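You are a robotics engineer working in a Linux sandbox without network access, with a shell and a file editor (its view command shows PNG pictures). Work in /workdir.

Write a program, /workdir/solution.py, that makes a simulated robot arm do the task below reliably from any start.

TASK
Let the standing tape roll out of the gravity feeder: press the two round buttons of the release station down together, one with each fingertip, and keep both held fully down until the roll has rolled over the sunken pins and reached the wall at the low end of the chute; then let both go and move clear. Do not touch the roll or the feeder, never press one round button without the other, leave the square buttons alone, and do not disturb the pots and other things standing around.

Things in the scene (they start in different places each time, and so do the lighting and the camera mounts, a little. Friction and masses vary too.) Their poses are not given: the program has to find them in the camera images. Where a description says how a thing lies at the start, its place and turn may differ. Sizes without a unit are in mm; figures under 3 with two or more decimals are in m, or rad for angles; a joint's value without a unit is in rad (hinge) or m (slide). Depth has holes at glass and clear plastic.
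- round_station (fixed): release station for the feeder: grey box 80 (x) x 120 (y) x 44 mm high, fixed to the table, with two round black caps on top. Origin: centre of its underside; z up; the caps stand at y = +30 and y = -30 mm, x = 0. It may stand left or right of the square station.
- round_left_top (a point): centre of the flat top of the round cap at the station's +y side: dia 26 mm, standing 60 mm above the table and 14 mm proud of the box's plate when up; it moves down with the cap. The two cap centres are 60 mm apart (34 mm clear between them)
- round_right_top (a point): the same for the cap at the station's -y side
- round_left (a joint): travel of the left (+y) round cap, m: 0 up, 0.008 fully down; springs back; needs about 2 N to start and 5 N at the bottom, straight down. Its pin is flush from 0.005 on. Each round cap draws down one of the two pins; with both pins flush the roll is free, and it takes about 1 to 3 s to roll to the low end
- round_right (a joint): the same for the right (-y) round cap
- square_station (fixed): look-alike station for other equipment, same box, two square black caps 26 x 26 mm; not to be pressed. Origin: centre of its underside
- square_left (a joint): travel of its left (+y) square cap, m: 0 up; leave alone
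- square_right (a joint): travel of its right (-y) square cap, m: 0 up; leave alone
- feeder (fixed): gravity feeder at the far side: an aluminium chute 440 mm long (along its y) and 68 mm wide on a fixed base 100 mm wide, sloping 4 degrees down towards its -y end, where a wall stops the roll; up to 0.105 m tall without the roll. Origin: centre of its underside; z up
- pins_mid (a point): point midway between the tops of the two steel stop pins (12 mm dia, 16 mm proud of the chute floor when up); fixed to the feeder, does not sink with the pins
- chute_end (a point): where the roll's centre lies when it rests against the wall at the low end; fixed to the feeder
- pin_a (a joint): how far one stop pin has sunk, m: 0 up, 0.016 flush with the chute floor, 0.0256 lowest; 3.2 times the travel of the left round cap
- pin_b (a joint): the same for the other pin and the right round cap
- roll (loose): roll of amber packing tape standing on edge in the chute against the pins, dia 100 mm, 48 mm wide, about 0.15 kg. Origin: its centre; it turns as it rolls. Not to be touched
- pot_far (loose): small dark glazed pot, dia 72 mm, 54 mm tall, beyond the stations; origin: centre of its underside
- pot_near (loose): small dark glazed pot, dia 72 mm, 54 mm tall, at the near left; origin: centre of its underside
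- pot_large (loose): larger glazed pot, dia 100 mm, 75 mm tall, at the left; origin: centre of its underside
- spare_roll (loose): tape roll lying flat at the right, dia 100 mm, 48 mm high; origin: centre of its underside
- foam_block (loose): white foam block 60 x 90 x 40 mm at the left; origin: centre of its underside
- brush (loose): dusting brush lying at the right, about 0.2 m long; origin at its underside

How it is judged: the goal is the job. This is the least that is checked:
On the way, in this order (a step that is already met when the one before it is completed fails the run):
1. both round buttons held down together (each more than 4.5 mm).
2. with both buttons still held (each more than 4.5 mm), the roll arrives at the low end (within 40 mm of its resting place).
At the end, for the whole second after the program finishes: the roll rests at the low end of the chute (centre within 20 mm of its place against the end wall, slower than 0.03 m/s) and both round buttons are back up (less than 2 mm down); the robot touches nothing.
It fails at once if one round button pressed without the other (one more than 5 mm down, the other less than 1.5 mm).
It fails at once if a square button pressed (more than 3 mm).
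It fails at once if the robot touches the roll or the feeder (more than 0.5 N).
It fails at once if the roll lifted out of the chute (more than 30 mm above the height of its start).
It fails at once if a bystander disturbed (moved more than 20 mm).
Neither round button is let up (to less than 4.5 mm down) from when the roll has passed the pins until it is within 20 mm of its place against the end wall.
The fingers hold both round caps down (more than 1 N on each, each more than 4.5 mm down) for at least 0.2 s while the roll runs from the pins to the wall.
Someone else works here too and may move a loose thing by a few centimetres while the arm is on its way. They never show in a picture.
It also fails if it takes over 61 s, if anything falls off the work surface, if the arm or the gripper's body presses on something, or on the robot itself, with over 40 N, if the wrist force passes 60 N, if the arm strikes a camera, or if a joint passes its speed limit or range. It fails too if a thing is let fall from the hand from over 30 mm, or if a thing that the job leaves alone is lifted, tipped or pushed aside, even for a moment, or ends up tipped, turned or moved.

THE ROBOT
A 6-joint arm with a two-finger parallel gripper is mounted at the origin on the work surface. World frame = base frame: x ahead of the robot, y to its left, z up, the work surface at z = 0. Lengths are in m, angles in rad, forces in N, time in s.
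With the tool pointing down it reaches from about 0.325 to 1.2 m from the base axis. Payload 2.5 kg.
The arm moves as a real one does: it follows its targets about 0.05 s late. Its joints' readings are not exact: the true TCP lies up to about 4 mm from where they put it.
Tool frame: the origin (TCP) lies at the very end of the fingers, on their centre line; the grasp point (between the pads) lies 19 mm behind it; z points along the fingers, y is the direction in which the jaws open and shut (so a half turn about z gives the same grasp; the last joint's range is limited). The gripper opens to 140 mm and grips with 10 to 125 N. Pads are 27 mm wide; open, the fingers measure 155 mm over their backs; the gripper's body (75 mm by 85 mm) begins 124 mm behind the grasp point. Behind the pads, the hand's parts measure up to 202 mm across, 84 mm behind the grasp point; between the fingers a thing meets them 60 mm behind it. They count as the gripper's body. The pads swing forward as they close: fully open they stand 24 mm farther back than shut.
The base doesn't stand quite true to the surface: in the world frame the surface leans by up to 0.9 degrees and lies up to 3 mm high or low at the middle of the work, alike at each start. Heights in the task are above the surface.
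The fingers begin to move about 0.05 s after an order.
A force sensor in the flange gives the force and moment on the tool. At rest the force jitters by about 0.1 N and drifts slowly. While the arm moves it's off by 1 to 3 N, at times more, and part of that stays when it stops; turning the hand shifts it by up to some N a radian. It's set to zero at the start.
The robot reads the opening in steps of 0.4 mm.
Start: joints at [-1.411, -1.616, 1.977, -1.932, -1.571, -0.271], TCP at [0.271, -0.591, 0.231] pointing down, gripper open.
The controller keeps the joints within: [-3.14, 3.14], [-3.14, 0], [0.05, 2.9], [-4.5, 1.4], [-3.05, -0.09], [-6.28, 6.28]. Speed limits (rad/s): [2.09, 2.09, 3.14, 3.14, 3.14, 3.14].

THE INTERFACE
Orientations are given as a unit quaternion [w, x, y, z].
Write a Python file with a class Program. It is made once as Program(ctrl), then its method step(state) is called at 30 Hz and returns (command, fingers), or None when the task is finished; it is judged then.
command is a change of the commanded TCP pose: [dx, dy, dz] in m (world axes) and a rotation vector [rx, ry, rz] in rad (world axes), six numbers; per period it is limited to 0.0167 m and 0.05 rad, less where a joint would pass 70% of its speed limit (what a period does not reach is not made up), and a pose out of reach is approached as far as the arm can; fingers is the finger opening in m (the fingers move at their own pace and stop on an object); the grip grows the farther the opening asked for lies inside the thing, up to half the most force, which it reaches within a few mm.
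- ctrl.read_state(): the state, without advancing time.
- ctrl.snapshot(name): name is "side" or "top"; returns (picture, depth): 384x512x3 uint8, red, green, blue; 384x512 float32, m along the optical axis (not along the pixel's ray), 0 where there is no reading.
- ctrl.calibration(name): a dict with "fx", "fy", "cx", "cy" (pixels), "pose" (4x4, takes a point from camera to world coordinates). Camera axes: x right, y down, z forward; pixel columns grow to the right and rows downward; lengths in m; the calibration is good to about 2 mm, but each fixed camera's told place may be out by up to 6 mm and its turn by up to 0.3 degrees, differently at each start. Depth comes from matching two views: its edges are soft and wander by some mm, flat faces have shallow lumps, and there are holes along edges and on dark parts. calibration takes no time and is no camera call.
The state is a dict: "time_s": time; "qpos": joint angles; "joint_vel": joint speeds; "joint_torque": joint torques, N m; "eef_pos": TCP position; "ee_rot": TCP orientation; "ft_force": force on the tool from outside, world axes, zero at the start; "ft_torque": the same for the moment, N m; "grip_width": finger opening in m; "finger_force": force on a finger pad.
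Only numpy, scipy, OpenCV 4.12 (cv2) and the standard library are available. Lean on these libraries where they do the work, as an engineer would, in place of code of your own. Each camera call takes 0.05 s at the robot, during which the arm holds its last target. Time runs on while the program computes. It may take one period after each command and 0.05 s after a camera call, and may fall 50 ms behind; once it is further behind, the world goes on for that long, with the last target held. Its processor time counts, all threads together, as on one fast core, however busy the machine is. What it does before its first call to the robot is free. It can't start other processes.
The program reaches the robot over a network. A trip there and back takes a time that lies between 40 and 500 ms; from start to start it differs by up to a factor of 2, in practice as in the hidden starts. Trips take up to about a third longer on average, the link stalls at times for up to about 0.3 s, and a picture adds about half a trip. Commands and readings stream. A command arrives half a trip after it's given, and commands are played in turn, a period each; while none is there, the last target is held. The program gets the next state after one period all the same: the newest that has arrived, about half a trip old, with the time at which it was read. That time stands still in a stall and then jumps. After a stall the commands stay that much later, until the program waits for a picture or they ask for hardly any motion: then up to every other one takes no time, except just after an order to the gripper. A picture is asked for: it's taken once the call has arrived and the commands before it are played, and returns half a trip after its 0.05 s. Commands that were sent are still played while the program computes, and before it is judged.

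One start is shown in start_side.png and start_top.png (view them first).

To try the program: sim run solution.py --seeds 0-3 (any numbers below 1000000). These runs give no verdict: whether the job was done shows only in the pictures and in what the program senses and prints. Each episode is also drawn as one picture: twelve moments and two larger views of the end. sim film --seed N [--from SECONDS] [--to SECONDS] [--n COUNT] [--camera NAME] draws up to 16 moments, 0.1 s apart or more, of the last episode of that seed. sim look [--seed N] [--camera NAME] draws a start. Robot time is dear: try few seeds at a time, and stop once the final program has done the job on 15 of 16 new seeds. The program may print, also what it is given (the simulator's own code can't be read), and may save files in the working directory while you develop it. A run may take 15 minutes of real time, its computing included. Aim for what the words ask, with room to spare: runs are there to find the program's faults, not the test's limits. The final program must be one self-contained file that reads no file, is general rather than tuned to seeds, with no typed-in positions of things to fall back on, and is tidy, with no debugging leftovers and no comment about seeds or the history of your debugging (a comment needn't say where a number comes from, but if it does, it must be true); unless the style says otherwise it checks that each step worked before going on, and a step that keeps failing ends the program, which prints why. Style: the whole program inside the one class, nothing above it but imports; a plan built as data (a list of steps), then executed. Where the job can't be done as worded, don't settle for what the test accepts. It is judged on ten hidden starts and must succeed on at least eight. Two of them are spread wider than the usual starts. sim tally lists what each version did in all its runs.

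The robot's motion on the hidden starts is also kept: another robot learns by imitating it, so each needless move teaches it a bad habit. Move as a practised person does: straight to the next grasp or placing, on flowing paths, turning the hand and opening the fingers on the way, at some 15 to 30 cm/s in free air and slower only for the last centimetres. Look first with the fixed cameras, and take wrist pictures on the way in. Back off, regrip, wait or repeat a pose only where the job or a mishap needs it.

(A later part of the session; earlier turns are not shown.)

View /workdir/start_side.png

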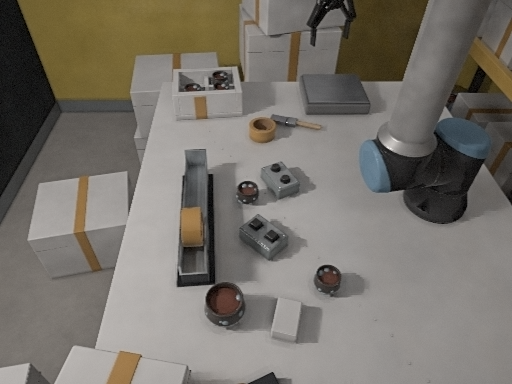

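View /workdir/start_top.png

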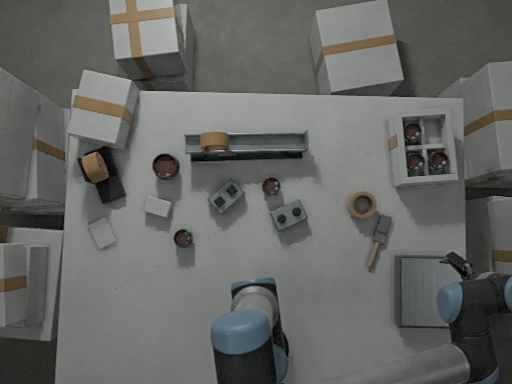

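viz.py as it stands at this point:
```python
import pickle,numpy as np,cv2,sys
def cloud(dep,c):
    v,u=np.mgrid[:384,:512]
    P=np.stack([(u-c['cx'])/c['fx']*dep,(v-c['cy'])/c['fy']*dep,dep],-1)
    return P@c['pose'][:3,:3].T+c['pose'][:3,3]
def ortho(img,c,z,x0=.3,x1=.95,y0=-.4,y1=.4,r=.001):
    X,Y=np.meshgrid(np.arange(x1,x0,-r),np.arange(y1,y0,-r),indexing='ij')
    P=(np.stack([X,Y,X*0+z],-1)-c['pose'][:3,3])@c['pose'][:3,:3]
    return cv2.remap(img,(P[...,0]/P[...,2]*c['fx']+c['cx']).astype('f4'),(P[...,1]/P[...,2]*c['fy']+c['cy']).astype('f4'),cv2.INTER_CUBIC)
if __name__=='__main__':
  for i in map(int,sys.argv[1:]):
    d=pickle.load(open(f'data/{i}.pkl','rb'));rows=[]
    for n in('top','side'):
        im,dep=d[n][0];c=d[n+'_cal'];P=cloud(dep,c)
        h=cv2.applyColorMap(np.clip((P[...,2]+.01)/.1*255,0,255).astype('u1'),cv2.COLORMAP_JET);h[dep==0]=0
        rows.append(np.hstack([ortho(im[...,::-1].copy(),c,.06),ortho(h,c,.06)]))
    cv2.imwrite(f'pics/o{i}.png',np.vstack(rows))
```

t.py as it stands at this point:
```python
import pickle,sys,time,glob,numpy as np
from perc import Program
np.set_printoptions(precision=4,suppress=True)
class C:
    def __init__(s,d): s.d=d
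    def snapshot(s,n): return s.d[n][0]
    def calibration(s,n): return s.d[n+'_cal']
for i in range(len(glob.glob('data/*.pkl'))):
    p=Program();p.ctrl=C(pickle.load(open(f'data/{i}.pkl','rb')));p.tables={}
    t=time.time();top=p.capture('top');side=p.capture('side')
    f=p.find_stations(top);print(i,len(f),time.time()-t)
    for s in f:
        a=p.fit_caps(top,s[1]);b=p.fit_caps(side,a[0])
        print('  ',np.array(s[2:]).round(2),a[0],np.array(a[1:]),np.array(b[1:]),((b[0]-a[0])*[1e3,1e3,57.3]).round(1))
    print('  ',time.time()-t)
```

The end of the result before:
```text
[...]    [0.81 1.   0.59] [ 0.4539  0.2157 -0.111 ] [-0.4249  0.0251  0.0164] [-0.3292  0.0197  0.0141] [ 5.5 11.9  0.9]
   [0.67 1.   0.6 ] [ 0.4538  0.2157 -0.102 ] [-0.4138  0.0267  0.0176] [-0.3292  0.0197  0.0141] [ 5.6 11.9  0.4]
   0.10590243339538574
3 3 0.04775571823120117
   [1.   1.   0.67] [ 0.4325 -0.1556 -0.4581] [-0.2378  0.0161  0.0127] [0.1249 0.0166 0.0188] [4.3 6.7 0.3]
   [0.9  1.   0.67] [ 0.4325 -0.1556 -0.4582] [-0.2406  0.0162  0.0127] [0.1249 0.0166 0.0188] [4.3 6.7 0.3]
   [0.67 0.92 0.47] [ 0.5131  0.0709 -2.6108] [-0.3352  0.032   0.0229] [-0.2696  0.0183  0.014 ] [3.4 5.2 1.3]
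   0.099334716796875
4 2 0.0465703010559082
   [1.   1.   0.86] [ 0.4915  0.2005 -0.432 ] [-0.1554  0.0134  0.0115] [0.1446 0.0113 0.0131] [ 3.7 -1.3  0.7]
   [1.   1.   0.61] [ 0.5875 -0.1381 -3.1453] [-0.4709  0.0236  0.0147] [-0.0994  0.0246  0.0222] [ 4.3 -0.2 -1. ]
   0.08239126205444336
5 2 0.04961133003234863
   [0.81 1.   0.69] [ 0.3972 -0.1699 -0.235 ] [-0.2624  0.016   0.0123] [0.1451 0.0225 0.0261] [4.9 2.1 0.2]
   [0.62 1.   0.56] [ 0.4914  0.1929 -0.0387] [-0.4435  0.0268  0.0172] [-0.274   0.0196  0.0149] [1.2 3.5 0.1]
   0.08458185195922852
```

```bash
cd /workdir; cat > v3.py <<'E'
from viz import *
S={0:[(.446,.164),(.614,-.145)],1:[(.415,-.2),(.554,.29)],2:[(.408,-.155),(.454,.216)],3:[(.4325,-.156),(.513,.071)],4:[(.49,.2),(.5875,-.138)],5:[(.397,-.17),(.49,.193)]}
rows=[]
for i,ss in S.items():
    d=pickle.load(open(f'data/{i}.pkl','rb'));r=[]
    for x,y in ss:
        for n in('top','side'):
            r.append(cv2.resize(ortho(d[n][0][0][...,::-1].copy(),d[n+'_cal'],.055,x-.06,x+.06,y-.08,y+.08,.0004),(400,300)))
    rows.append(np.hstack(r))
cv2.imwrite('pics/a.png',cv2.convertScaleAbs(np.vstack(rows),alpha=1.5))
E
python3 v3.py
```

View /workdir/pics/a.png

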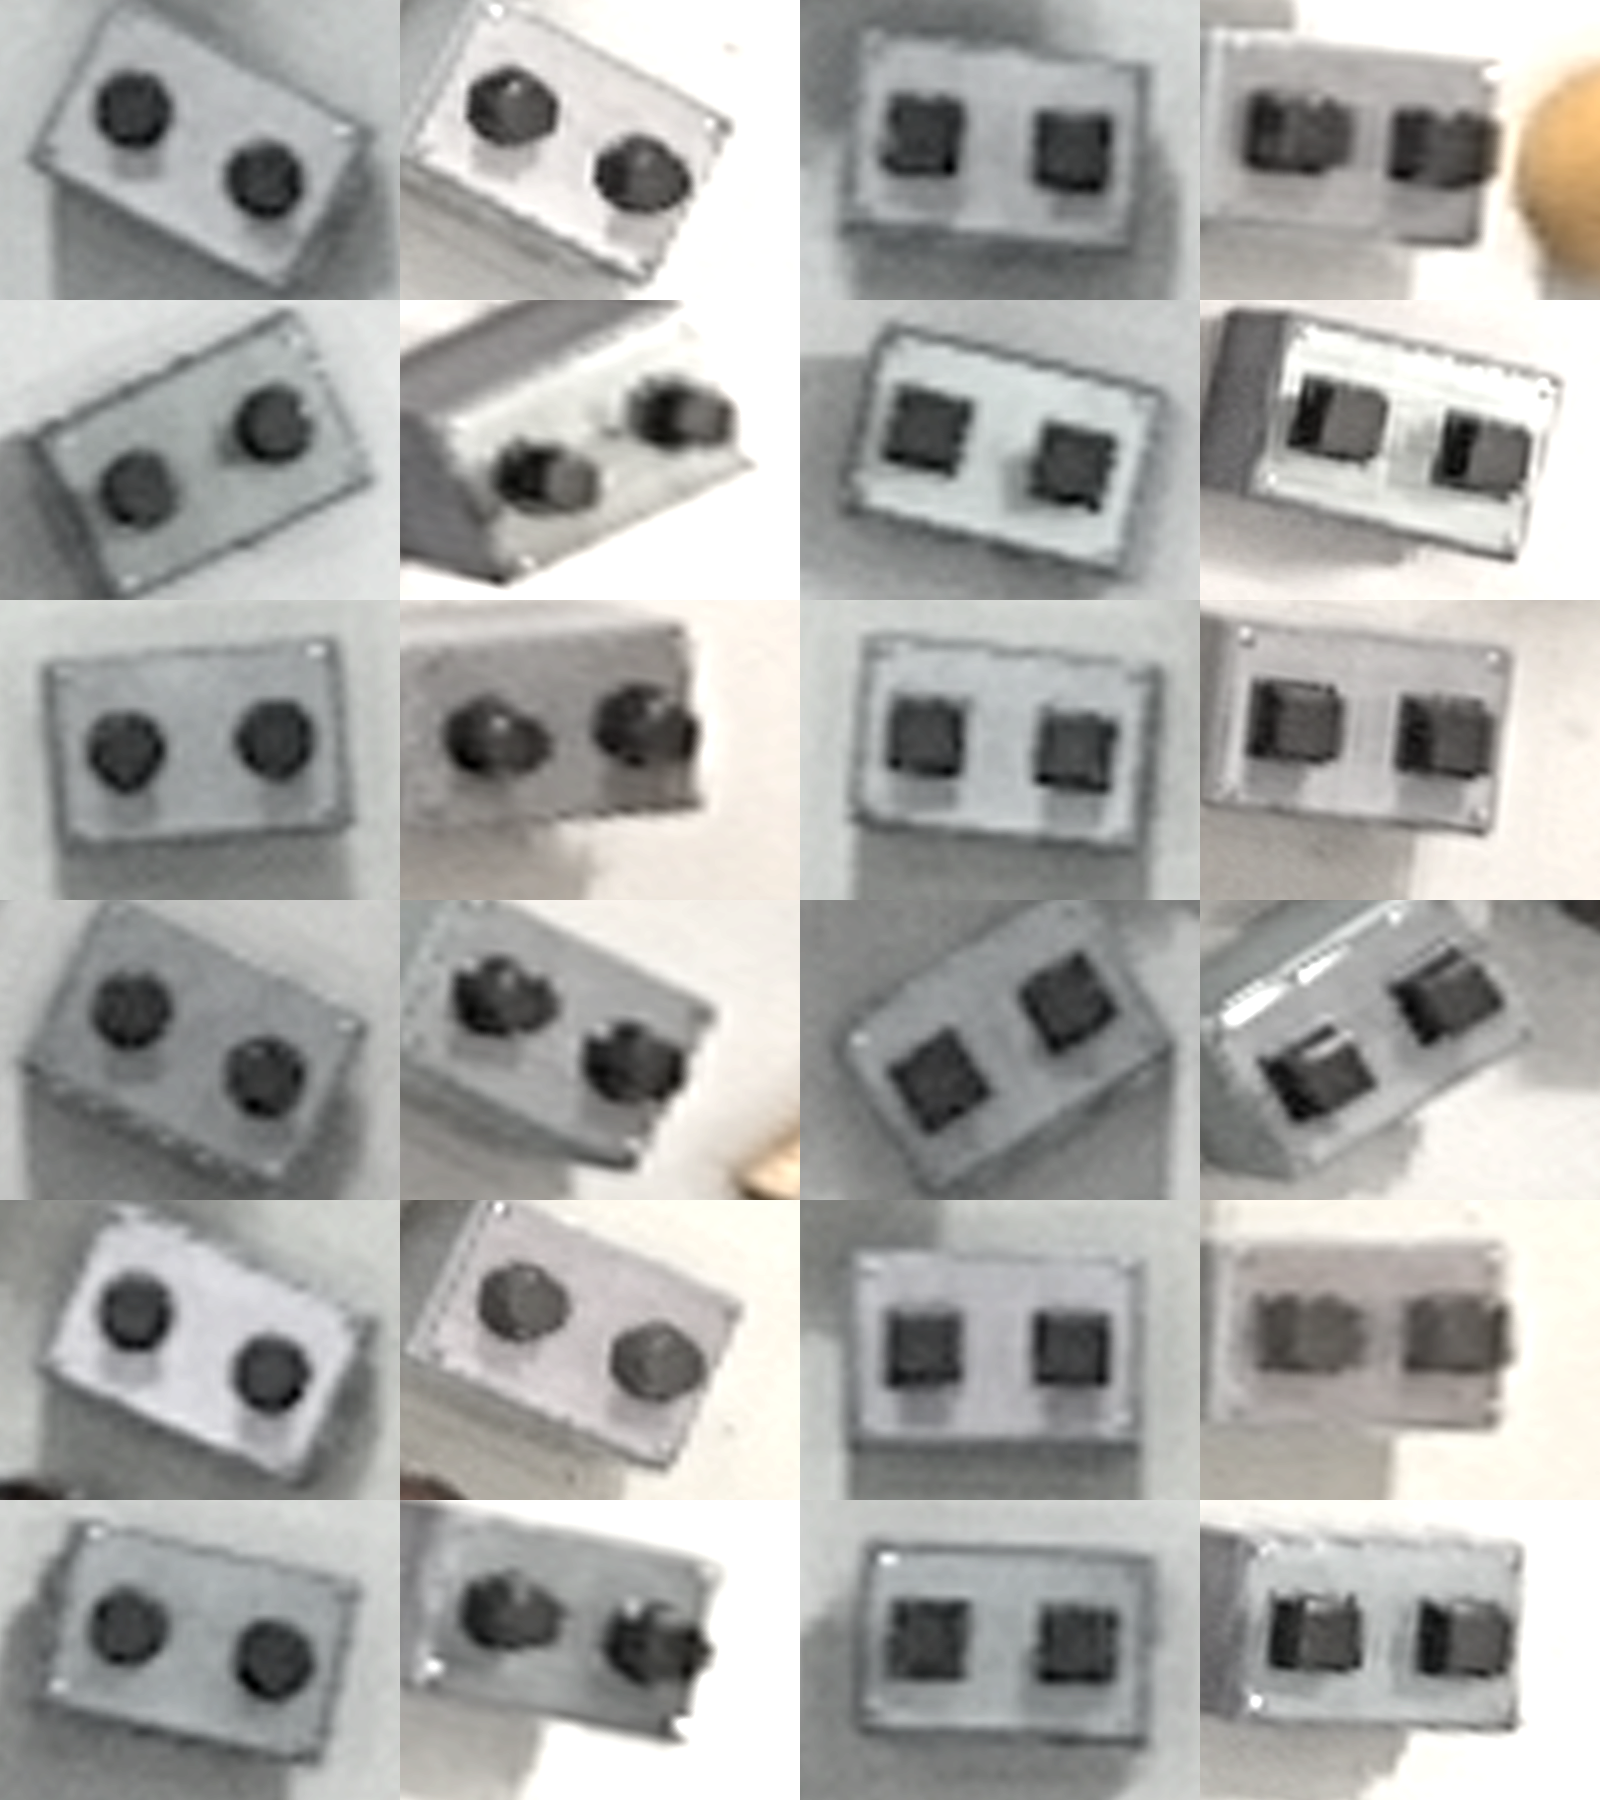

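```bash
cd /workdir; cat > solution.py <<'E'
import itertools

import cv2
import numpy as np
from scipy import ndimage
from scipy.interpolate import BPoly
from scipy.optimize import least_squares
from scipy.spatial.transform import Rotation


class Program:
    """Presses the two round buttons together and holds them until the roll is at the wall."""

    class StepFailed(Exception):
        """A step did not have its effect; the message says why."""

    # Sizes of the things (m); heights are above the work surface.
    CAP_R, CAP_Y, CAP_TOP, CAP_TRAVEL = 0.013, 0.030, 0.060, 0.008
    PLATE_TOP, COLLAR_R, COLLAR_TOP = 0.044, 0.0155, 0.048
    ROLL_R = 0.050
    FINGER_THICKNESS = 0.0075
    TIP_SETBACK = 0.004             # fingertips behind the TCP at the pressing opening

    # Perception.
    AREA = (0.22, 1.0, -0.6, 0.6)   # searched part of the surface: x from, to, y from, to
    CELL = 0.002

    # Motion (m, s, N).
    PERIOD = 1 / 30
    CRUISE, ACCELERATION, CREEP = 0.28, 0.5, 0.02
    INNER_RADIUS = 0.38
    STANDOFF = 0.012
    RETREAT = 0.10

    def __init__(self, ctrl):
        self.ctrl = ctrl
        self.state = ctrl.read_state()
        self.target = np.array(self.state["eef_pos"], float)
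        self.attitude = Rotation.from_quat(np.roll(self.state["ee_rot"], -1))
        self.opening = self.state["grip_width"]
        self.tables = {}
        self.log = []
        self.run = self.execute()

    def step(self, state):
        self.state = state
        self.log.append(np.r_[state["time_s"], self.target, state["eef_pos"], state["ft_force"], state["ft_torque"], state["grip_width"], state["finger_force"]])
        return next(self.run, None)

    def execute(self):
        import pickle, os
        self.pics = []
        try:
            self.survey()
            yield from self.approach()
            base = self.state["ft_force"][2]
            while self.state["ft_force"][2] - base < 20 and self.target[2] > self.contact[2] - 0.02:
                yield self.move(self.target - [0, 0, 0.004 * self.PERIOD])
            for _ in range(14):
                self.capture("side")
                yield self.move(self.target)
            self.capture("top")
            yield from self.follow([self.target, self.target + [0, 0, self.RETREAT]], 0.0)
            for _ in range(15):
                yield self.move(self.target)
        finally:
            pickle.dump(dict(log=np.array(self.log), pics=self.pics, contact=self.contact, yaw=self.yaw), open("/workdir/runs/%d.pkl" % len(os.listdir("/workdir/runs")), "wb"))

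    def survey(self):
        top, side = self.capture("top"), self.capture("side")
        stations = []
        for top_pose, top_roundness in self.find_stations(top):
            side_pose, side_roundness = self.fit_caps(side, self.match_caps(side, top_pose))
            stations.append((top_roundness + side_roundness, top_pose, side_pose))
            print(np.round([top_roundness, side_roundness], 2), top_pose.round(4), ((side_pose - top_pose) * [1e3, 1e3, 57.3]).round(1))
        _, top_pose, side_pose = max(stations, key=lambda s: s[0])
        xy = (top_pose[:2] + side_pose[:2]) / 2
        table = 0.3 * top["table"] + 0.7 * side["table"]
        self.contact = np.r_[xy, table @ np.r_[xy, 1] + self.CAP_TOP - self.TIP_SETBACK]
        self.yaw = top_pose[2]
        self.normal = np.r_[-table[:2], 1.0] / np.hypot(1, np.hypot(*table[:2]))

    def approach(self):
        start, end = self.target, self.contact + [0, 0, self.STANDOFF]
        above = end + [0, 0, 0.12]
        via = np.r_[start[:2] + 0.55 * (end - start)[:2], max(start[2], above[2])]
        via[:2] *= max(1.0, 1.2 * self.INNER_RADIUS / np.hypot(*via[:2]))
        across = np.r_[self.axes(self.yaw)[1], 0]
        options = [Rotation.align_vectors([-self.normal, sign * across], [[0, 0, 1], [0, 1, 0]], [np.inf, 1])[0] for sign in (1, -1)]
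        attitude = min(options, key=lambda r: (r * self.attitude.inv()).magnitude())
        self.opening = 2 * self.CAP_Y - self.FINGER_THICKNESS
        yield from self.follow([start, via, above, end], self.CREEP, attitude)

    # ---------------------------------------------------------------- motion

    def move(self, position, attitude=None):
        """The command that takes the commanded pose to the given one."""
        attitude = self.attitude if attitude is None else attitude
        command = np.r_[position - self.target, (attitude * self.attitude.inv()).as_rotvec()]
        self.target, self.attitude = np.array(position), attitude
        return command, self.opening

    def follow(self, controls, end_speed, attitude=None):
        """Runs along a Bezier curve from rest, turning the hand on the way."""
        curve = BPoly(np.array(controls)[:, None], [0, 1])(np.linspace(0, 1, 400))
        along = np.r_[0, np.cumsum(np.linalg.norm(np.diff(curve, axis=0), axis=1))]
        speed = np.sqrt(np.minimum(2 * self.ACCELERATION * along,
                                   end_speed ** 2 + self.ACCELERATION * (along[-1] - along)))
        speed = np.minimum(speed, self.CRUISE)
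        times = np.r_[0, np.cumsum(2 * np.diff(along) / (speed[1:] + speed[:-1]))]
        count = int(np.ceil(times[-1] / self.PERIOD))
        first = self.attitude
        turn = np.zeros(3) if attitude is None else (attitude * first.inv()).as_rotvec()
        for share in np.arange(1, count + 1) / count:
            position = np.array([np.interp(share * times[-1], times, c) for c in curve.T])
            turned = (1 - np.cos(np.pi * min(share / 0.8, 1))) / 2
            yield self.move(position, Rotation.from_rotvec(turned * turn) * first)

    # ---------------------------------------------------------------- cameras

    def capture(self, name):
        """A picture with each pixel's ray, world point and height above the surface."""
        picture, depth = self.ctrl.snapshot(name)
        cal = self.ctrl.calibration(name)
        self.pics.append((name, picture, depth, cal, self.ctrl.read_state()))
        pose = np.asarray(cal["pose"])
        v, u = np.indices(depth.shape)
        rays = np.dstack([(u - cal["cx"]) / cal["fx"], (v - cal["cy"]) / cal["fy"],
                          np.ones(depth.shape)]) @ pose[:3, :3].T
        points = pose[:3, 3] + rays * np.where(depth > 0, depth, np.nan)[..., None]
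        if name not in self.tables:
            self.tables[name] = self.fit_table(points[::3, ::3].reshape(-1, 3))
        table = self.tables[name]
        height = points[..., 2] - points[..., :2] @ table[:2] - table[2]
        return dict(name=name, cal=cal, pose=pose, rays=rays, xy=points[..., :2], table=table,
                    picture=picture, height=height.astype(np.float32),
                    grey=cv2.cvtColor(picture, cv2.COLOR_RGB2GRAY).astype(np.float32))

    def in_area(self, points):
        x0, x1, y0, y1 = self.AREA
        x, y = points[..., 0], points[..., 1]
        return (x > x0) & (x < x1) & (y > y0) & (y < y1)

    def fit_table(self, points):
        """The surface as (a, b, c) of z = a x + b y + c."""
        points = points[self.in_area(points) & (np.abs(points[:, 2]) < 0.03)]
        basis = np.c_[points[:, :2], np.ones(len(points))]
        keep = np.ones(len(points), bool)
        for _ in range(4):
            plane = np.linalg.lstsq(basis[keep], points[keep, 2], rcond=None)[0]
            error = points[:, 2] - basis @ plane
            keep = np.abs(error) < 2.5 * error[keep].std()
        return plane

    @staticmethod
    def project(view, xy, height):
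        """Pixels of the points at xy and the given height."""
        z = xy @ view["table"][:2] + view["table"][2] + height
        p = (np.concatenate([xy, z[..., None]], -1) - view["pose"][:3, 3]) @ view["pose"][:3, :3]
        cal = view["cal"]
        return np.stack([p[..., 0] / p[..., 2] * cal["fx"] + cal["cx"],
                         p[..., 1] / p[..., 2] * cal["fy"] + cal["cy"]], -1).astype(np.float32)

    @staticmethod
    def unproject(view, rays, height):
        """Where the rays pass the given height."""
        normal = np.r_[-view["table"][:2], 1.0]
        eye = view["pose"][:3, 3]
        reach = (view["table"][2] + height - eye @ normal) / (rays @ normal)
        return eye[:2] + rays[..., :2] * reach[..., None]

    def sample(self, view, layer, xy, height):
        return cv2.remap(view[layer], self.project(view, xy, height), None, cv2.INTER_LINEAR)

    @staticmethod
    def axes(yaw):
        """Rows: the x and y axis of a frame turned by yaw."""
        return np.array([[np.cos(yaw), np.sin(yaw)], [-np.sin(yaw), np.cos(yaw)]])

    @staticmethod
    def grid(xs, ys):
        return np.dstack(np.meshgrid(xs, ys, indexing="ij"))

    # ---------------------------------------------------------------- stations

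    def darkness(self, view, grid):
        """How much darker a cap-sized spot is than its surroundings, at each cell of the grid."""
        grey = np.log(self.sample(view, "grey", grid, (self.PLATE_TOP + self.CAP_TOP) / 2) + 10)
        radius = np.hypot(*np.ogrid[-12:13, -12:13]) * self.CELL
        spot, ring = radius <= self.CAP_R, (radius > 0.018) & (radius <= 0.024)
        return cv2.filter2D(grey, -1, ring / ring.sum() - spot / spot.sum())

    def find_stations(self, view):
        """Pose (x, y, yaw) and roundness of up to two pairs of dark caps on a station-sized box."""
        x0, x1, y0, y1 = self.AREA
        grid = self.grid(np.arange(x0, x1, self.CELL), np.arange(y0, y1, self.CELL))
        darkness = self.darkness(view, grid)
        peaks = (darkness == ndimage.maximum_filter(darkness, 15)) & (darkness > 0.15)
        plate = self.grid([-0.025, 0.025], np.linspace(-0.045, 0.045, 13))
        around = self.grid([-0.058, 0.058], np.linspace(-0.06, 0.06, 13))
        pairs = []
        for (a, dark_a), (b, dark_b) in itertools.combinations(zip(grid[peaks], darkness[peaks]), 2):
            if abs(np.hypot(*(a - b)) - 2 * self.CAP_Y) > 0.008:
                continue
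            pose = np.r_[(a + b) / 2, np.arctan2(a[0] - b[0], b[1] - a[1])]
            on, off = (self.sample(view, "height", pose[:2] + p @ self.axes(pose[2]), self.PLATE_TOP)
                       for p in (plate, around))
            on, off = on[np.isfinite(on)], off[np.isfinite(off)]
            level = np.sum(np.abs(on - self.PLATE_TOP) < 0.018) / max(on.size, 8)
            free = np.sum(off < self.PLATE_TOP / 2) / max(off.size, 8)
            if level > 0.7 and free > 0.4:
                pairs.append((level * free * min(dark_a, dark_b), pose))
                print("   cand", pose.round(3), np.round([level, free, dark_a, dark_b], 2))
        pairs.sort(key=lambda pair: -pair[0])
        return [self.fit_caps(view, pose) for _, pose in pairs[:2]]

    def match_caps(self, view, pose):
        """Shifts a station's pose from the other camera onto the caps as this one sees them."""
        offsets = np.arange(-40, 41) * self.CELL
        grid = pose[:2] + self.grid(offsets, offsets) @ self.axes(pose[2])
        darkness = self.darkness(view, grid)
        half = round(self.CAP_Y / self.CELL)
        both = np.minimum(np.roll(darkness, half, 1), np.roll(darkness, -half, 1))
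        near = np.s_[28:53, 28:53]
        return np.r_[grid[near].reshape(-1, 2)[both[near].argmax()], pose[2]]

    def fit_caps(self, view, pose):
        """Fits the outline of round and of square caps; the roundness is > 0 if round fits better."""
        u, v = self.project(view, pose[:2], self.CAP_TOP).astype(int)
        window = np.s_[max(v - 35, 0):v + 35, max(u - 35, 0):u + 35]
        rays, grey = view["rays"][window].reshape(-1, 3), view["grey"][window].ravel()
        heights = np.linspace(self.PLATE_TOP, self.CAP_TOP, 5)
        radii = np.where(heights < self.COLLAR_TOP + 0.001, self.COLLAR_R, self.CAP_R)[:, None]
        slices = np.stack([self.unproject(view, rays, h) for h in heights])

        def outside(p, points, norm):
            local = np.abs((points - p[:2]) @ self.axes(p[2]).T)
            return (norm(local[..., 0], np.abs(local[..., 1] - self.CAP_Y)) - radii).min(0)

        def fit(start, norm):
            near = outside(start, slices, np.hypot) < 0.009
            points = slices[:, near]
            dark, light = np.percentile(grey[near], [15, 75])
            seen = (grey[near] - dark) / max(light - dark, 1.0)

            def residual(p):
                edge = np.tanh((outside(p, points, norm) - p[3]) / self.BLUR)
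                return p[4] + (p[5] - p[4]) * (1 + edge) / 2 - seen

            return least_squares(residual, np.r_[start, 0, 0, 1], loss="soft_l1", f_scale=0.15,
                                 x_scale=[0.002, 0.002, 0.05, 0.001, 0.2, 0.2], ftol=1e-3, max_nfev=20)

        pose = fit(pose, np.hypot).x[:3]
        as_round, as_square = fit(pose, np.hypot), fit(pose, np.maximum)
        best = min(as_round, as_square, key=lambda result: result.cost)
        print("      grow", round(best.x[3] * 1e3, 1))
        return best.x[:3], np.log(as_square.cost / as_round.cost)
    BLUR = 0.0015
E
cat > t.py <<'E'
import pickle,sys,time,glob,numpy as np
from solution import Program
np.set_printoptions(precision=4,suppress=True)
class C:
    def __init__(s,d): s.d=d
    def snapshot(s,n): return s.d[n][0]
    def calibration(s,n): return s.d[n+'_cal']
    def read_state(s): return s.d['st']
for i in range(len(glob.glob('data/*.pkl'))):
    p=Program(C(pickle.load(open(f'data/{i}.pkl','rb'))));p.pics=[]
    t=time.time();p.survey()
    print(i,'  ',time.time()-t,p.contact)
    L=[p.target for _ in p.approach()];L=np.array(L);print(len(L)/30,np.hypot(L[:,0],L[:,1]).min())
E
mkdir -p runs; python3 t.py
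```

```text
   cand [ 0.433  0.188 -1.497] [0.72 0.74 0.2  1.  ]
   cand [ 0.446  0.164 -0.494] [1.   1.   1.01 1.  ]
   cand [ 0.556  0.582 -1.508] [0.71 0.76 0.3  0.49]
   cand [ 0.593 -0.133 -0.974] [0.72 0.76 0.22 0.77]
   cand [ 0.615 -0.145 -0.103] [1.   1.   0.77 0.77]
   cand [ 0.641 -0.131 -2.149] [0.72 0.62 0.77 0.17]
      grow 0.5
      grow 0.1
      grow -0.4
[0.56 0.38] [ 0.4476  0.165  -0.4945] [-0.7 -0.2  0.9]
      grow -0.3
[-0.42 -0.07] [ 0.6162 -0.1444 -0.1112] [0.6 0.  0.6]
0    0.21064996719360352 [0.4472 0.1649 0.0524]
3.7333333333333334 0.4168344670463967
   cand [ 0.411 -0.203 -2.693] [1.   1.   0.71 0.86]
   cand [ 0.553  0.291 -0.237] [1.   1.   0.84 0.82]
   cand [ 0.701 -0.18  -0.762] [0.81 0.6  0.17 0.24]
      grow 0.5
      grow 1.0
      grow -0.1
[-0.47 -0.13] [ 0.5553  0.2925 -0.2444] [ 2.3 -9.8  0.1]
      grow -1.2
[0.33 0.09] [ 0.4113 -0.2038 -2.6913] [ 2.2 -8.5 -0.4]
1    0.19173407554626465 [ 0.4124 -0.208   0.0522]
2.5 0.4618739971470355
   cand [ 0.409 -0.155 -3.039] [1.   1.   0.87 0.9 ]
   cand [ 0.455  0.215 -0.103] [1.   1.   0.74 0.75]
      grow 0.6
      grow -0.2
      grow -1.0
[0.66 0.1 ] [ 0.4092 -0.1555 -3.0591] [ 3.8 10.  -1.2]
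      grow -0.2
[-0.26 -0.16] [ 0.4559  0.2163 -0.1078] [4.4 9.4 0.2]
2    0.17330098152160645 [ 0.4112 -0.1505  0.0592]
2.6666666666666665 0.4378534121612266
   cand [ 0.434 -0.155 -0.478] [1.   1.   0.77 0.79]
   cand [ 0.515  0.07  -2.618] [1.   1.   0.61 0.6 ]
      grow 0.8
      grow 0.8
      grow -0.9
[0.47 0.12] [ 0.4345 -0.156  -0.4628] [2.8 5.6 0.1]
      grow -1.4
[-0.53 -0.24] [ 0.516  0.07  -2.595] [ 0.6  3.6 -0.1]
3    0.1730952262878418 [ 0.4359 -0.1532  0.0546]
2.7 0.4619561863956335
   cand [ 0.492  0.2   -0.405] [1. 1. 1. 1.]
   cand [ 0.588 -0.138  0.   ] [1.   1.   0.76 0.75]
   cand [ 0.724 -0.058 -1.756] [0.78 0.6  0.9  0.34]
      grow 0.3
      grow 0.3
      grow -0.2
[0.49 0.35] [ 0.493   0.2009 -0.4208] [ 2.  -3.4 -0.1]
      grow -0.8
[-0.33 -0.05] [ 0.5887 -0.1386 -0.0129] [ 3.8 -1.6  0.4]
4    0.17110919952392578 [0.4939 0.1992 0.05  ]
3.9 0.43513104484081805
   cand [ 0.399 -0.171 -0.237] [1.   1.   0.88 0.79]
   cand [ 0.492  0.193 -0.069] [1.   1.   0.7  0.72]
   cand [ 0.723 -0.186 -1.391] [0.76 0.52 0.97 0.4 ]
   cand [ 0.739 -0.188 -0.596] [0.79 0.75 0.38 0.4 ]
      grow 0.9
      grow 0.5
      grow -1.2
[0.58 0.06] [ 0.3991 -0.1709 -0.2328] [ 3.1  1.4 -0.1]
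      grow -0.7
[-0.43 -0.19] [ 0.493   0.1936 -0.0347] [ 0.5  0.8 -0. ]
5    0.18758034706115723 [ 0.4007 -0.1703  0.0539]
2.6 0.4353468895623602
```

```bash
cd /workdir; cp solution.py exp.py; sim run exp.py --seeds 2 ; cat > lg.py <<'E'
import pickle,sys,numpy as np
np.set_printoptions(precision=2,suppress=True,linewidth=200)
d=pickle.load(open(f'runs/{sys.argv[1]}.pkl','rb'));L=d['log'];c=d['contact']
for r in L[::int(sys.argv[2])]:
    print('%.2f'%r[0],(r[1:4]-c)*1e3,(r[4:7]-c)*1e3,r[7:10],r[10:13],'%.1f %.1f'%(r[13]*1e3,r[14]))
E
python3 lg.py 0 3
```

```text
seed 2: stopped at 8.24 s: the force at the wrist passed 60 N (8.24 s, 0.12 s of it while the program computed)
  peaks (forces smoothed over 0.04 s; joint_speed as a share of its limit): {'wrist_N': 61.03, 'joint_speed': 0.23}
  printed:
       cand [ 0.434 -0.155 -0.478] [1.   1.   0.77 0.79]
       cand [ 0.515  0.07  -2.618] [1.   1.   0.61 0.6 ]
          grow 0.8
          grow 0.8
          grow -0.9
    [0.47 0.13] [ 0.4345 -0.156  -0.4628] [2.7 5.7 0.2]
          grow -1.4
    [-0.53 -0.24] [ 0.516  0.07  -2.595] [ 0.6  3.6 -0.1]
seed 2 drawn, picture: /workdir/pics/film_7_2.png
1 run
0.00 [-164.47 -437.46  176.57] [-164.47 -437.46  176.57] [0. 0. 0.] [-0.  0.  0.] 140.0 0.0
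0.72 [-163.58 -435.11  176.56] [-164.47 -437.46  176.57] [-0.19  0.06 -0.5 ] [-0. -0. -0.] 140.0 0.0
0.85 [-161.02 -428.29  176.54] [-164.4  -437.38  176.57] [-0.06 -0.79  0.05] [-0.09  0.03 -0.  ] 140.0 0.0
0.93 [-156.72 -416.84  176.45] [-163.97 -436.17  176.57] [-0.44 -0.76 -0.45] [-0.07  0.02  0.01] 128.2 0.0
1.04 [-150.69 -400.82  176.21] [-161.68 -430.01  176.51] [-0.38 -1.94  0.33] [-0.11  0.04  0.01] 98.8 0.0
1.13 [-142.95 -380.22  175.68] [-158.14 -420.48  176.35] [-0.14 -2.38  0.37] [-0.08  0.04  0.02] 75.9 0.0
1.24 [-133.58 -355.32  174.7 ] [-152.04 -404.36  176.22] [ 0.13 -0.66  0.05] [-0.12  0.04 -0.01] 53.0 0.0
1.35 [-123.85 -329.43  173.25] [-143.92 -382.83  175.74] [-1.07 -1.51 -0.73] [-0.13  0.05  0.01] 52.6 0.0
1.45 [-114.13 -303.56  171.31] [-134.72 -358.41  174.83] [-0.06 -0.65 -0.75] [-0.02  0.01  0.01] 52.6 0.0
1.55 [-104.42 -277.74  168.85] [-124.95 -332.42  173.45] [ 0.28 -0.15 -0.57] [0.01 0.   0.02] 52.6 0.0
1.65 [ -94.73 -251.97  165.8 ] [-115.2  -306.52  171.6 ] [-0.1  -0.17  0.09] [-0.    0.02 -0.  ] 52.6 0.0
1.73 [ -85.07 -226.28  162.08] [-107.1  -284.99  169.64] [-0.28  0.   -0.31] [-0.    0.01 -0.01] 52.6 0.0
1.82 [ -75.45 -200.7   157.59] [ -98.2  -261.37  167.03] [ 0.91 -0.05 -0.29] [0.   0.01 0.01] 52.6 0.0
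1.94 [ -65.89 -175.27  152.23] [ -86.93 -231.36  162.92] [-1.13  0.02  0.07] [0.01 0.03 0.01] 52.6 0.0
2.05 [ -56.41 -150.05  145.82] [ -76.5  -203.63  158.19] [ 0.32 -0.82  0.26] [0.   0.02 0.01] 52.6 0.0
2.14 [ -47.05 -125.13  138.16] [ -67.72 -180.3   153.42] [-0.05 -0.02  0.34] [-0.01  0.03 -0.01] 52.6 0.0
2.25 [ -37.85 -100.68  128.96] [ -57.42 -152.95  146.66] [-1.12 -0.09  0.5 ] [ 0.01  0.02 -0.01] 52.6 0.0
2.34 [-29.03 -77.21 117.99] [ -48.81 -130.07  139.84] [0.03 0.38 0.17] [ 0.02  0.02 -0.  ] 52.6 0.0
2.43 [-21.27 -56.57 105.79] [ -40.33 -107.55  131.79] [-0.68  0.57 -0.16] [ 0.01  0.01 -0.02] 52.6 0.0
2.51 [-14.74 -39.21  92.6 ] [-33.54 -89.54 124.1 ] [0.45 0.94 0.57] [ 0.04  0.01 -0.01] 52.6 0.0
2.64 [ -9.52 -25.33  78.72] [-22.66 -60.45 108.3 ] [ 0.1   0.94 -0.15] [0.09 0.01 0.  ] 52.6 0.0
2.75 [ -5.63 -14.97  64.7 ] [-15.38 -41.05  94.19] [ 0.4   2.66 -0.28] [ 0.09  0.01 -0.02] 52.6 0.0
2.84 [-2.98 -7.92 51.25] [-10.42 -27.8   81.54] [ 0.39  1.04 -1.06] [ 0.1  -0.   -0.01] 52.6 0.0
2.93 [-1.36 -3.63 39.11] [ -6.59 -17.52  68.64] [-0.08  1.89 -0.44] [ 0.07  0.01 -0.01] 52.6 0.0
3.05 [-0.51 -1.36 28.86] [-3.26 -8.53 52.73] [0.09 0.6  0.48] [0.08 0.01 0.  ] 52.6 0.0
3.15 [-0.14 -0.37 20.84] [-1.57 -3.92 40.38] [1.28 1.09 0.67] [0.04 0.02 0.  ] 52.6 0.0
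3.24 [-0.02 -0.05 15.21] [-0.69 -1.6  30.69] [ 0.66  0.58 -0.11] [0.02 0.02 0.  ] 52.6 0.0
3.35 [ 0.  0. 12.] [-0.26 -0.33 21.57] [1.17 0.6  0.31] [0.01 0.04 0.  ] 52.6 0.0
3.42 [ 0.   0.  11.6] [-0.15 -0.01 16.9 ] [0.42 0.5  0.02] [0.01 0.04 0.  ] 52.6 0.0
3.55 [ 0.   0.  11.2] [-0.1   0.1  12.26] [0.41 0.61 0.05] [-0.02  0.05 -0.01] 52.6 0.0
3.65 [ 0.   0.  10.8] [-0.08  0.06 11.52] [0.38 0.66 0.74] [-0.02  0.04 -0.  ] 52.6 0.0
3.74 [ 0.   0.  10.4] [-0.01  0.01 11.27] [0.5  0.69 0.83] [-0.02  0.05 -0.  ] 52.6 0.0
3.84 [ 0.  0. 10.] [-0.    0.   10.91] [0.05 1.27 1.29] [-0.02  0.04 -0.02] 52.6 0.0
3.95 [0.  0.  9.6] [ 0.   -0.   10.48] [0.29 1.1  1.35] [-0.02  0.05 -0.  ] 52.6 0.0
4.05 [0.  0.  9.2] [ 0.    0.   10.08] [0.67 0.55 1.08] [-0.01  0.05  0.01] 52.6 0.0
4.12 [0.  0.  8.8] [-0.    0.    9.78] [0.43 0.56 1.2 ] [-0.01  0.04 -0.01] 52.6 0.0
4.24 [0.  0.  8.4] [ 0.   -0.    9.32] [0.26 0.83 1.07] [-0.01  0.04 -0.  ] 52.6 0.0
4.35 [0. 0. 8.] [ 0.   -0.    8.88] [0.77 0.99 1.06] [-0.02  0.04  0.  ] 52.6 0.0
4.44 [0.  0.  7.6] [-0.    0.    8.51] [1.14 1.29 1.06] [-0.03  0.04  0.01] 52.6 0.0
4.55 [0.  0.  7.2] [-0.   -0.    8.08] [1.13 1.31 1.35] [-0.02  0.04  0.01] 52.6 0.0
4.65 [0.  0.  6.8] [-0.    0.    7.68] [1.21 1.03 1.12] [-0.01  0.04 -0.  ] 52.6 0.0
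4.73 [0.  0.  6.4] [ 0.   -0.    7.35] [1.24 1.36 1.51] [-0.03  0.05  0.01] 52.6 0.0
4.73 [0. 0. 6.] [ 0.   -0.    7.35] [1.24 1.36 1.51] [-0.03  0.05  0.01] 52.6 0.0
4.95 [0.  0.  5.6] [-0.02  0.01  6.65] [0.87 1.38 0.88] [-0.01  0.05  0.01] 52.6 0.0
5.05 [0.  0.  5.2] [ 0.01 -0.01  6.55] [0.76 1.13 1.05] [-0.02  0.05 -0.  ] 52.6 0.0
5.15 [0.  0.  4.8] [ 0.   -0.    6.15] [0.77 0.83 0.73] [-0.01  0.05  0.01] 52.6 0.0
5.22 [0.  0.  4.4] [ 0.   -0.    5.85] [0.48 1.   0.7 ] [-0.01  0.04  0.  ] 52.6 0.0
5.34 [0. 0. 4.] [ 0.   -0.    5.38] [0.31 0.92 0.94] [-0.02  0.04  0.  ] 52.6 0.0
5.42 [0.  0.  3.6] [-0.    0.    5.08] [-0.15  1.33  1.07] [-0.04  0.04 -0.01] 52.6 0.0
5.55 [0.  0.  3.2] [-0.   -0.    4.55] [0.03 0.87 0.74] [-0.01  0.04 -0.  ] 52.6 0.0
5.62 [0.  0.  2.8] [-0.    0.    4.28] [-0.07  1.03  1.02] [-0.02  0.03 -0.02] 52.6 0.0
5.75 [0.  0.  2.4] [-0.    0.    3.75] [0.11 0.57 0.93] [-0.02  0.03 -0.  ] 52.6 0.0
5.85 [0. 0. 2.] [ 0.03 -0.02  3.39] [-1.44  1.68  4.19] [ 0.37  0.5  -0.01] 52.6 1.5
5.92 [0.  0.  1.6] [ 0.03 -0.02  3.11] [-1.93  1.91  4.37] [ 0.33  0.46 -0.01] 52.6 1.5
6.04 [0.  0.  1.2] [ 0.04 -0.02  2.66] [-1.02  2.64  4.12] [ 0.39  0.49 -0.  ] 52.6 1.7
6.15 [0.  0.  0.8] [ 0.04 -0.02  2.24] [-1.28  2.89  4.5 ] [0.44 0.53 0.  ] 52.6 1.8
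6.23 [0.  0.  0.4] [ 0.05 -0.03  1.91] [-1.04  2.52  4.61] [ 0.48  0.55 -0.  ] 52.6 2.0
6.35 [0. 0. 0.] [ 0.05 -0.03  1.45] [-1.06  2.54  4.85] [0.53 0.58 0.01] 52.6 2.1
6.44 [ 0.   0.  -0.4] [ 0.06 -0.03  1.09] [-1.34  2.62  5.18] [0.56 0.61 0.01] 52.6 2.2
6.55 [ 0.   0.  -0.8] [ 0.07 -0.03  0.67] [-1.47  2.54  5.03] [0.6  0.62 0.  ] 52.6 2.4
6.64 [ 0.   0.  -1.2] [ 0.07 -0.03  0.3 ] [-1.92  2.89  5.48] [ 0.62  0.65 -0.  ] 52.6 2.5
6.72 [ 0.   0.  -1.6] [ 0.08 -0.04 -0.02] [-1.82  3.18  5.32] [0.66 0.67 0.  ] 52.6 2.6
6.85 [ 0.  0. -2.] [ 0.08 -0.04 -0.51] [-1.36  2.72  6.04] [ 0.7   0.71 -0.  ] 52.6 2.8
6.93 [ 0.   0.  -2.4] [ 0.09 -0.04 -0.84] [-1.64  3.06  6.29] [0.73 0.72 0.01] 52.6 2.9
7.05 [ 0.   0.  -2.8] [ 0.09 -0.04 -1.3 ] [-2.06  2.97  6.76] [0.78 0.77 0.  ] 52.6 3.1
7.15 [ 0.   0.  -3.2] [ 0.1  -0.04 -1.68] [-2.44  3.81  7.65] [0.85 0.86 0.  ] 52.6 3.4
7.24 [ 0.   0.  -3.6] [ 0.1  -0.05 -2.04] [-2.85  3.52  7.79] [ 0.9   0.89 -0.  ] 52.6 3.5
7.35 [ 0.  0. -4.] [ 0.11 -0.05 -2.47] [-3.13  4.23  7.9 ] [ 0.94  0.92 -0.  ] 52.6 3.7
7.44 [ 0.   0.  -4.4] [ 0.12 -0.05 -2.83] [-2.92  4.07  8.24] [0.97 0.95 0.  ] 52.6 3.8
7.55 [ 0.   0.  -4.8] [ 0.12 -0.05 -3.25] [-3.19  4.12  8.54] [ 1.02  0.98 -0.  ] 52.6 4.0
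7.65 [ 0.   0.  -5.2] [ 0.13 -0.06 -3.64] [-3.45  3.97  8.54] [ 1.06  1.01 -0.01] 52.6 4.1
7.74 [ 0.   0.  -5.6] [ 0.13 -0.06 -4.  ] [-3.27  4.18  8.64] [1.09 1.04 0.  ] 52.6 4.3
7.83 [ 0.  0. -6.] [ 0.14 -0.06 -4.36] [-3.15  4.14  8.88] [ 1.13  1.08 -0.  ] 52.6 4.4
7.94 [ 0.   0.  -6.4] [ 0.18 -0.09 -4.72] [-6.79  6.97 18.33] [2.21 2.39 0.02] 52.6 9.2
```

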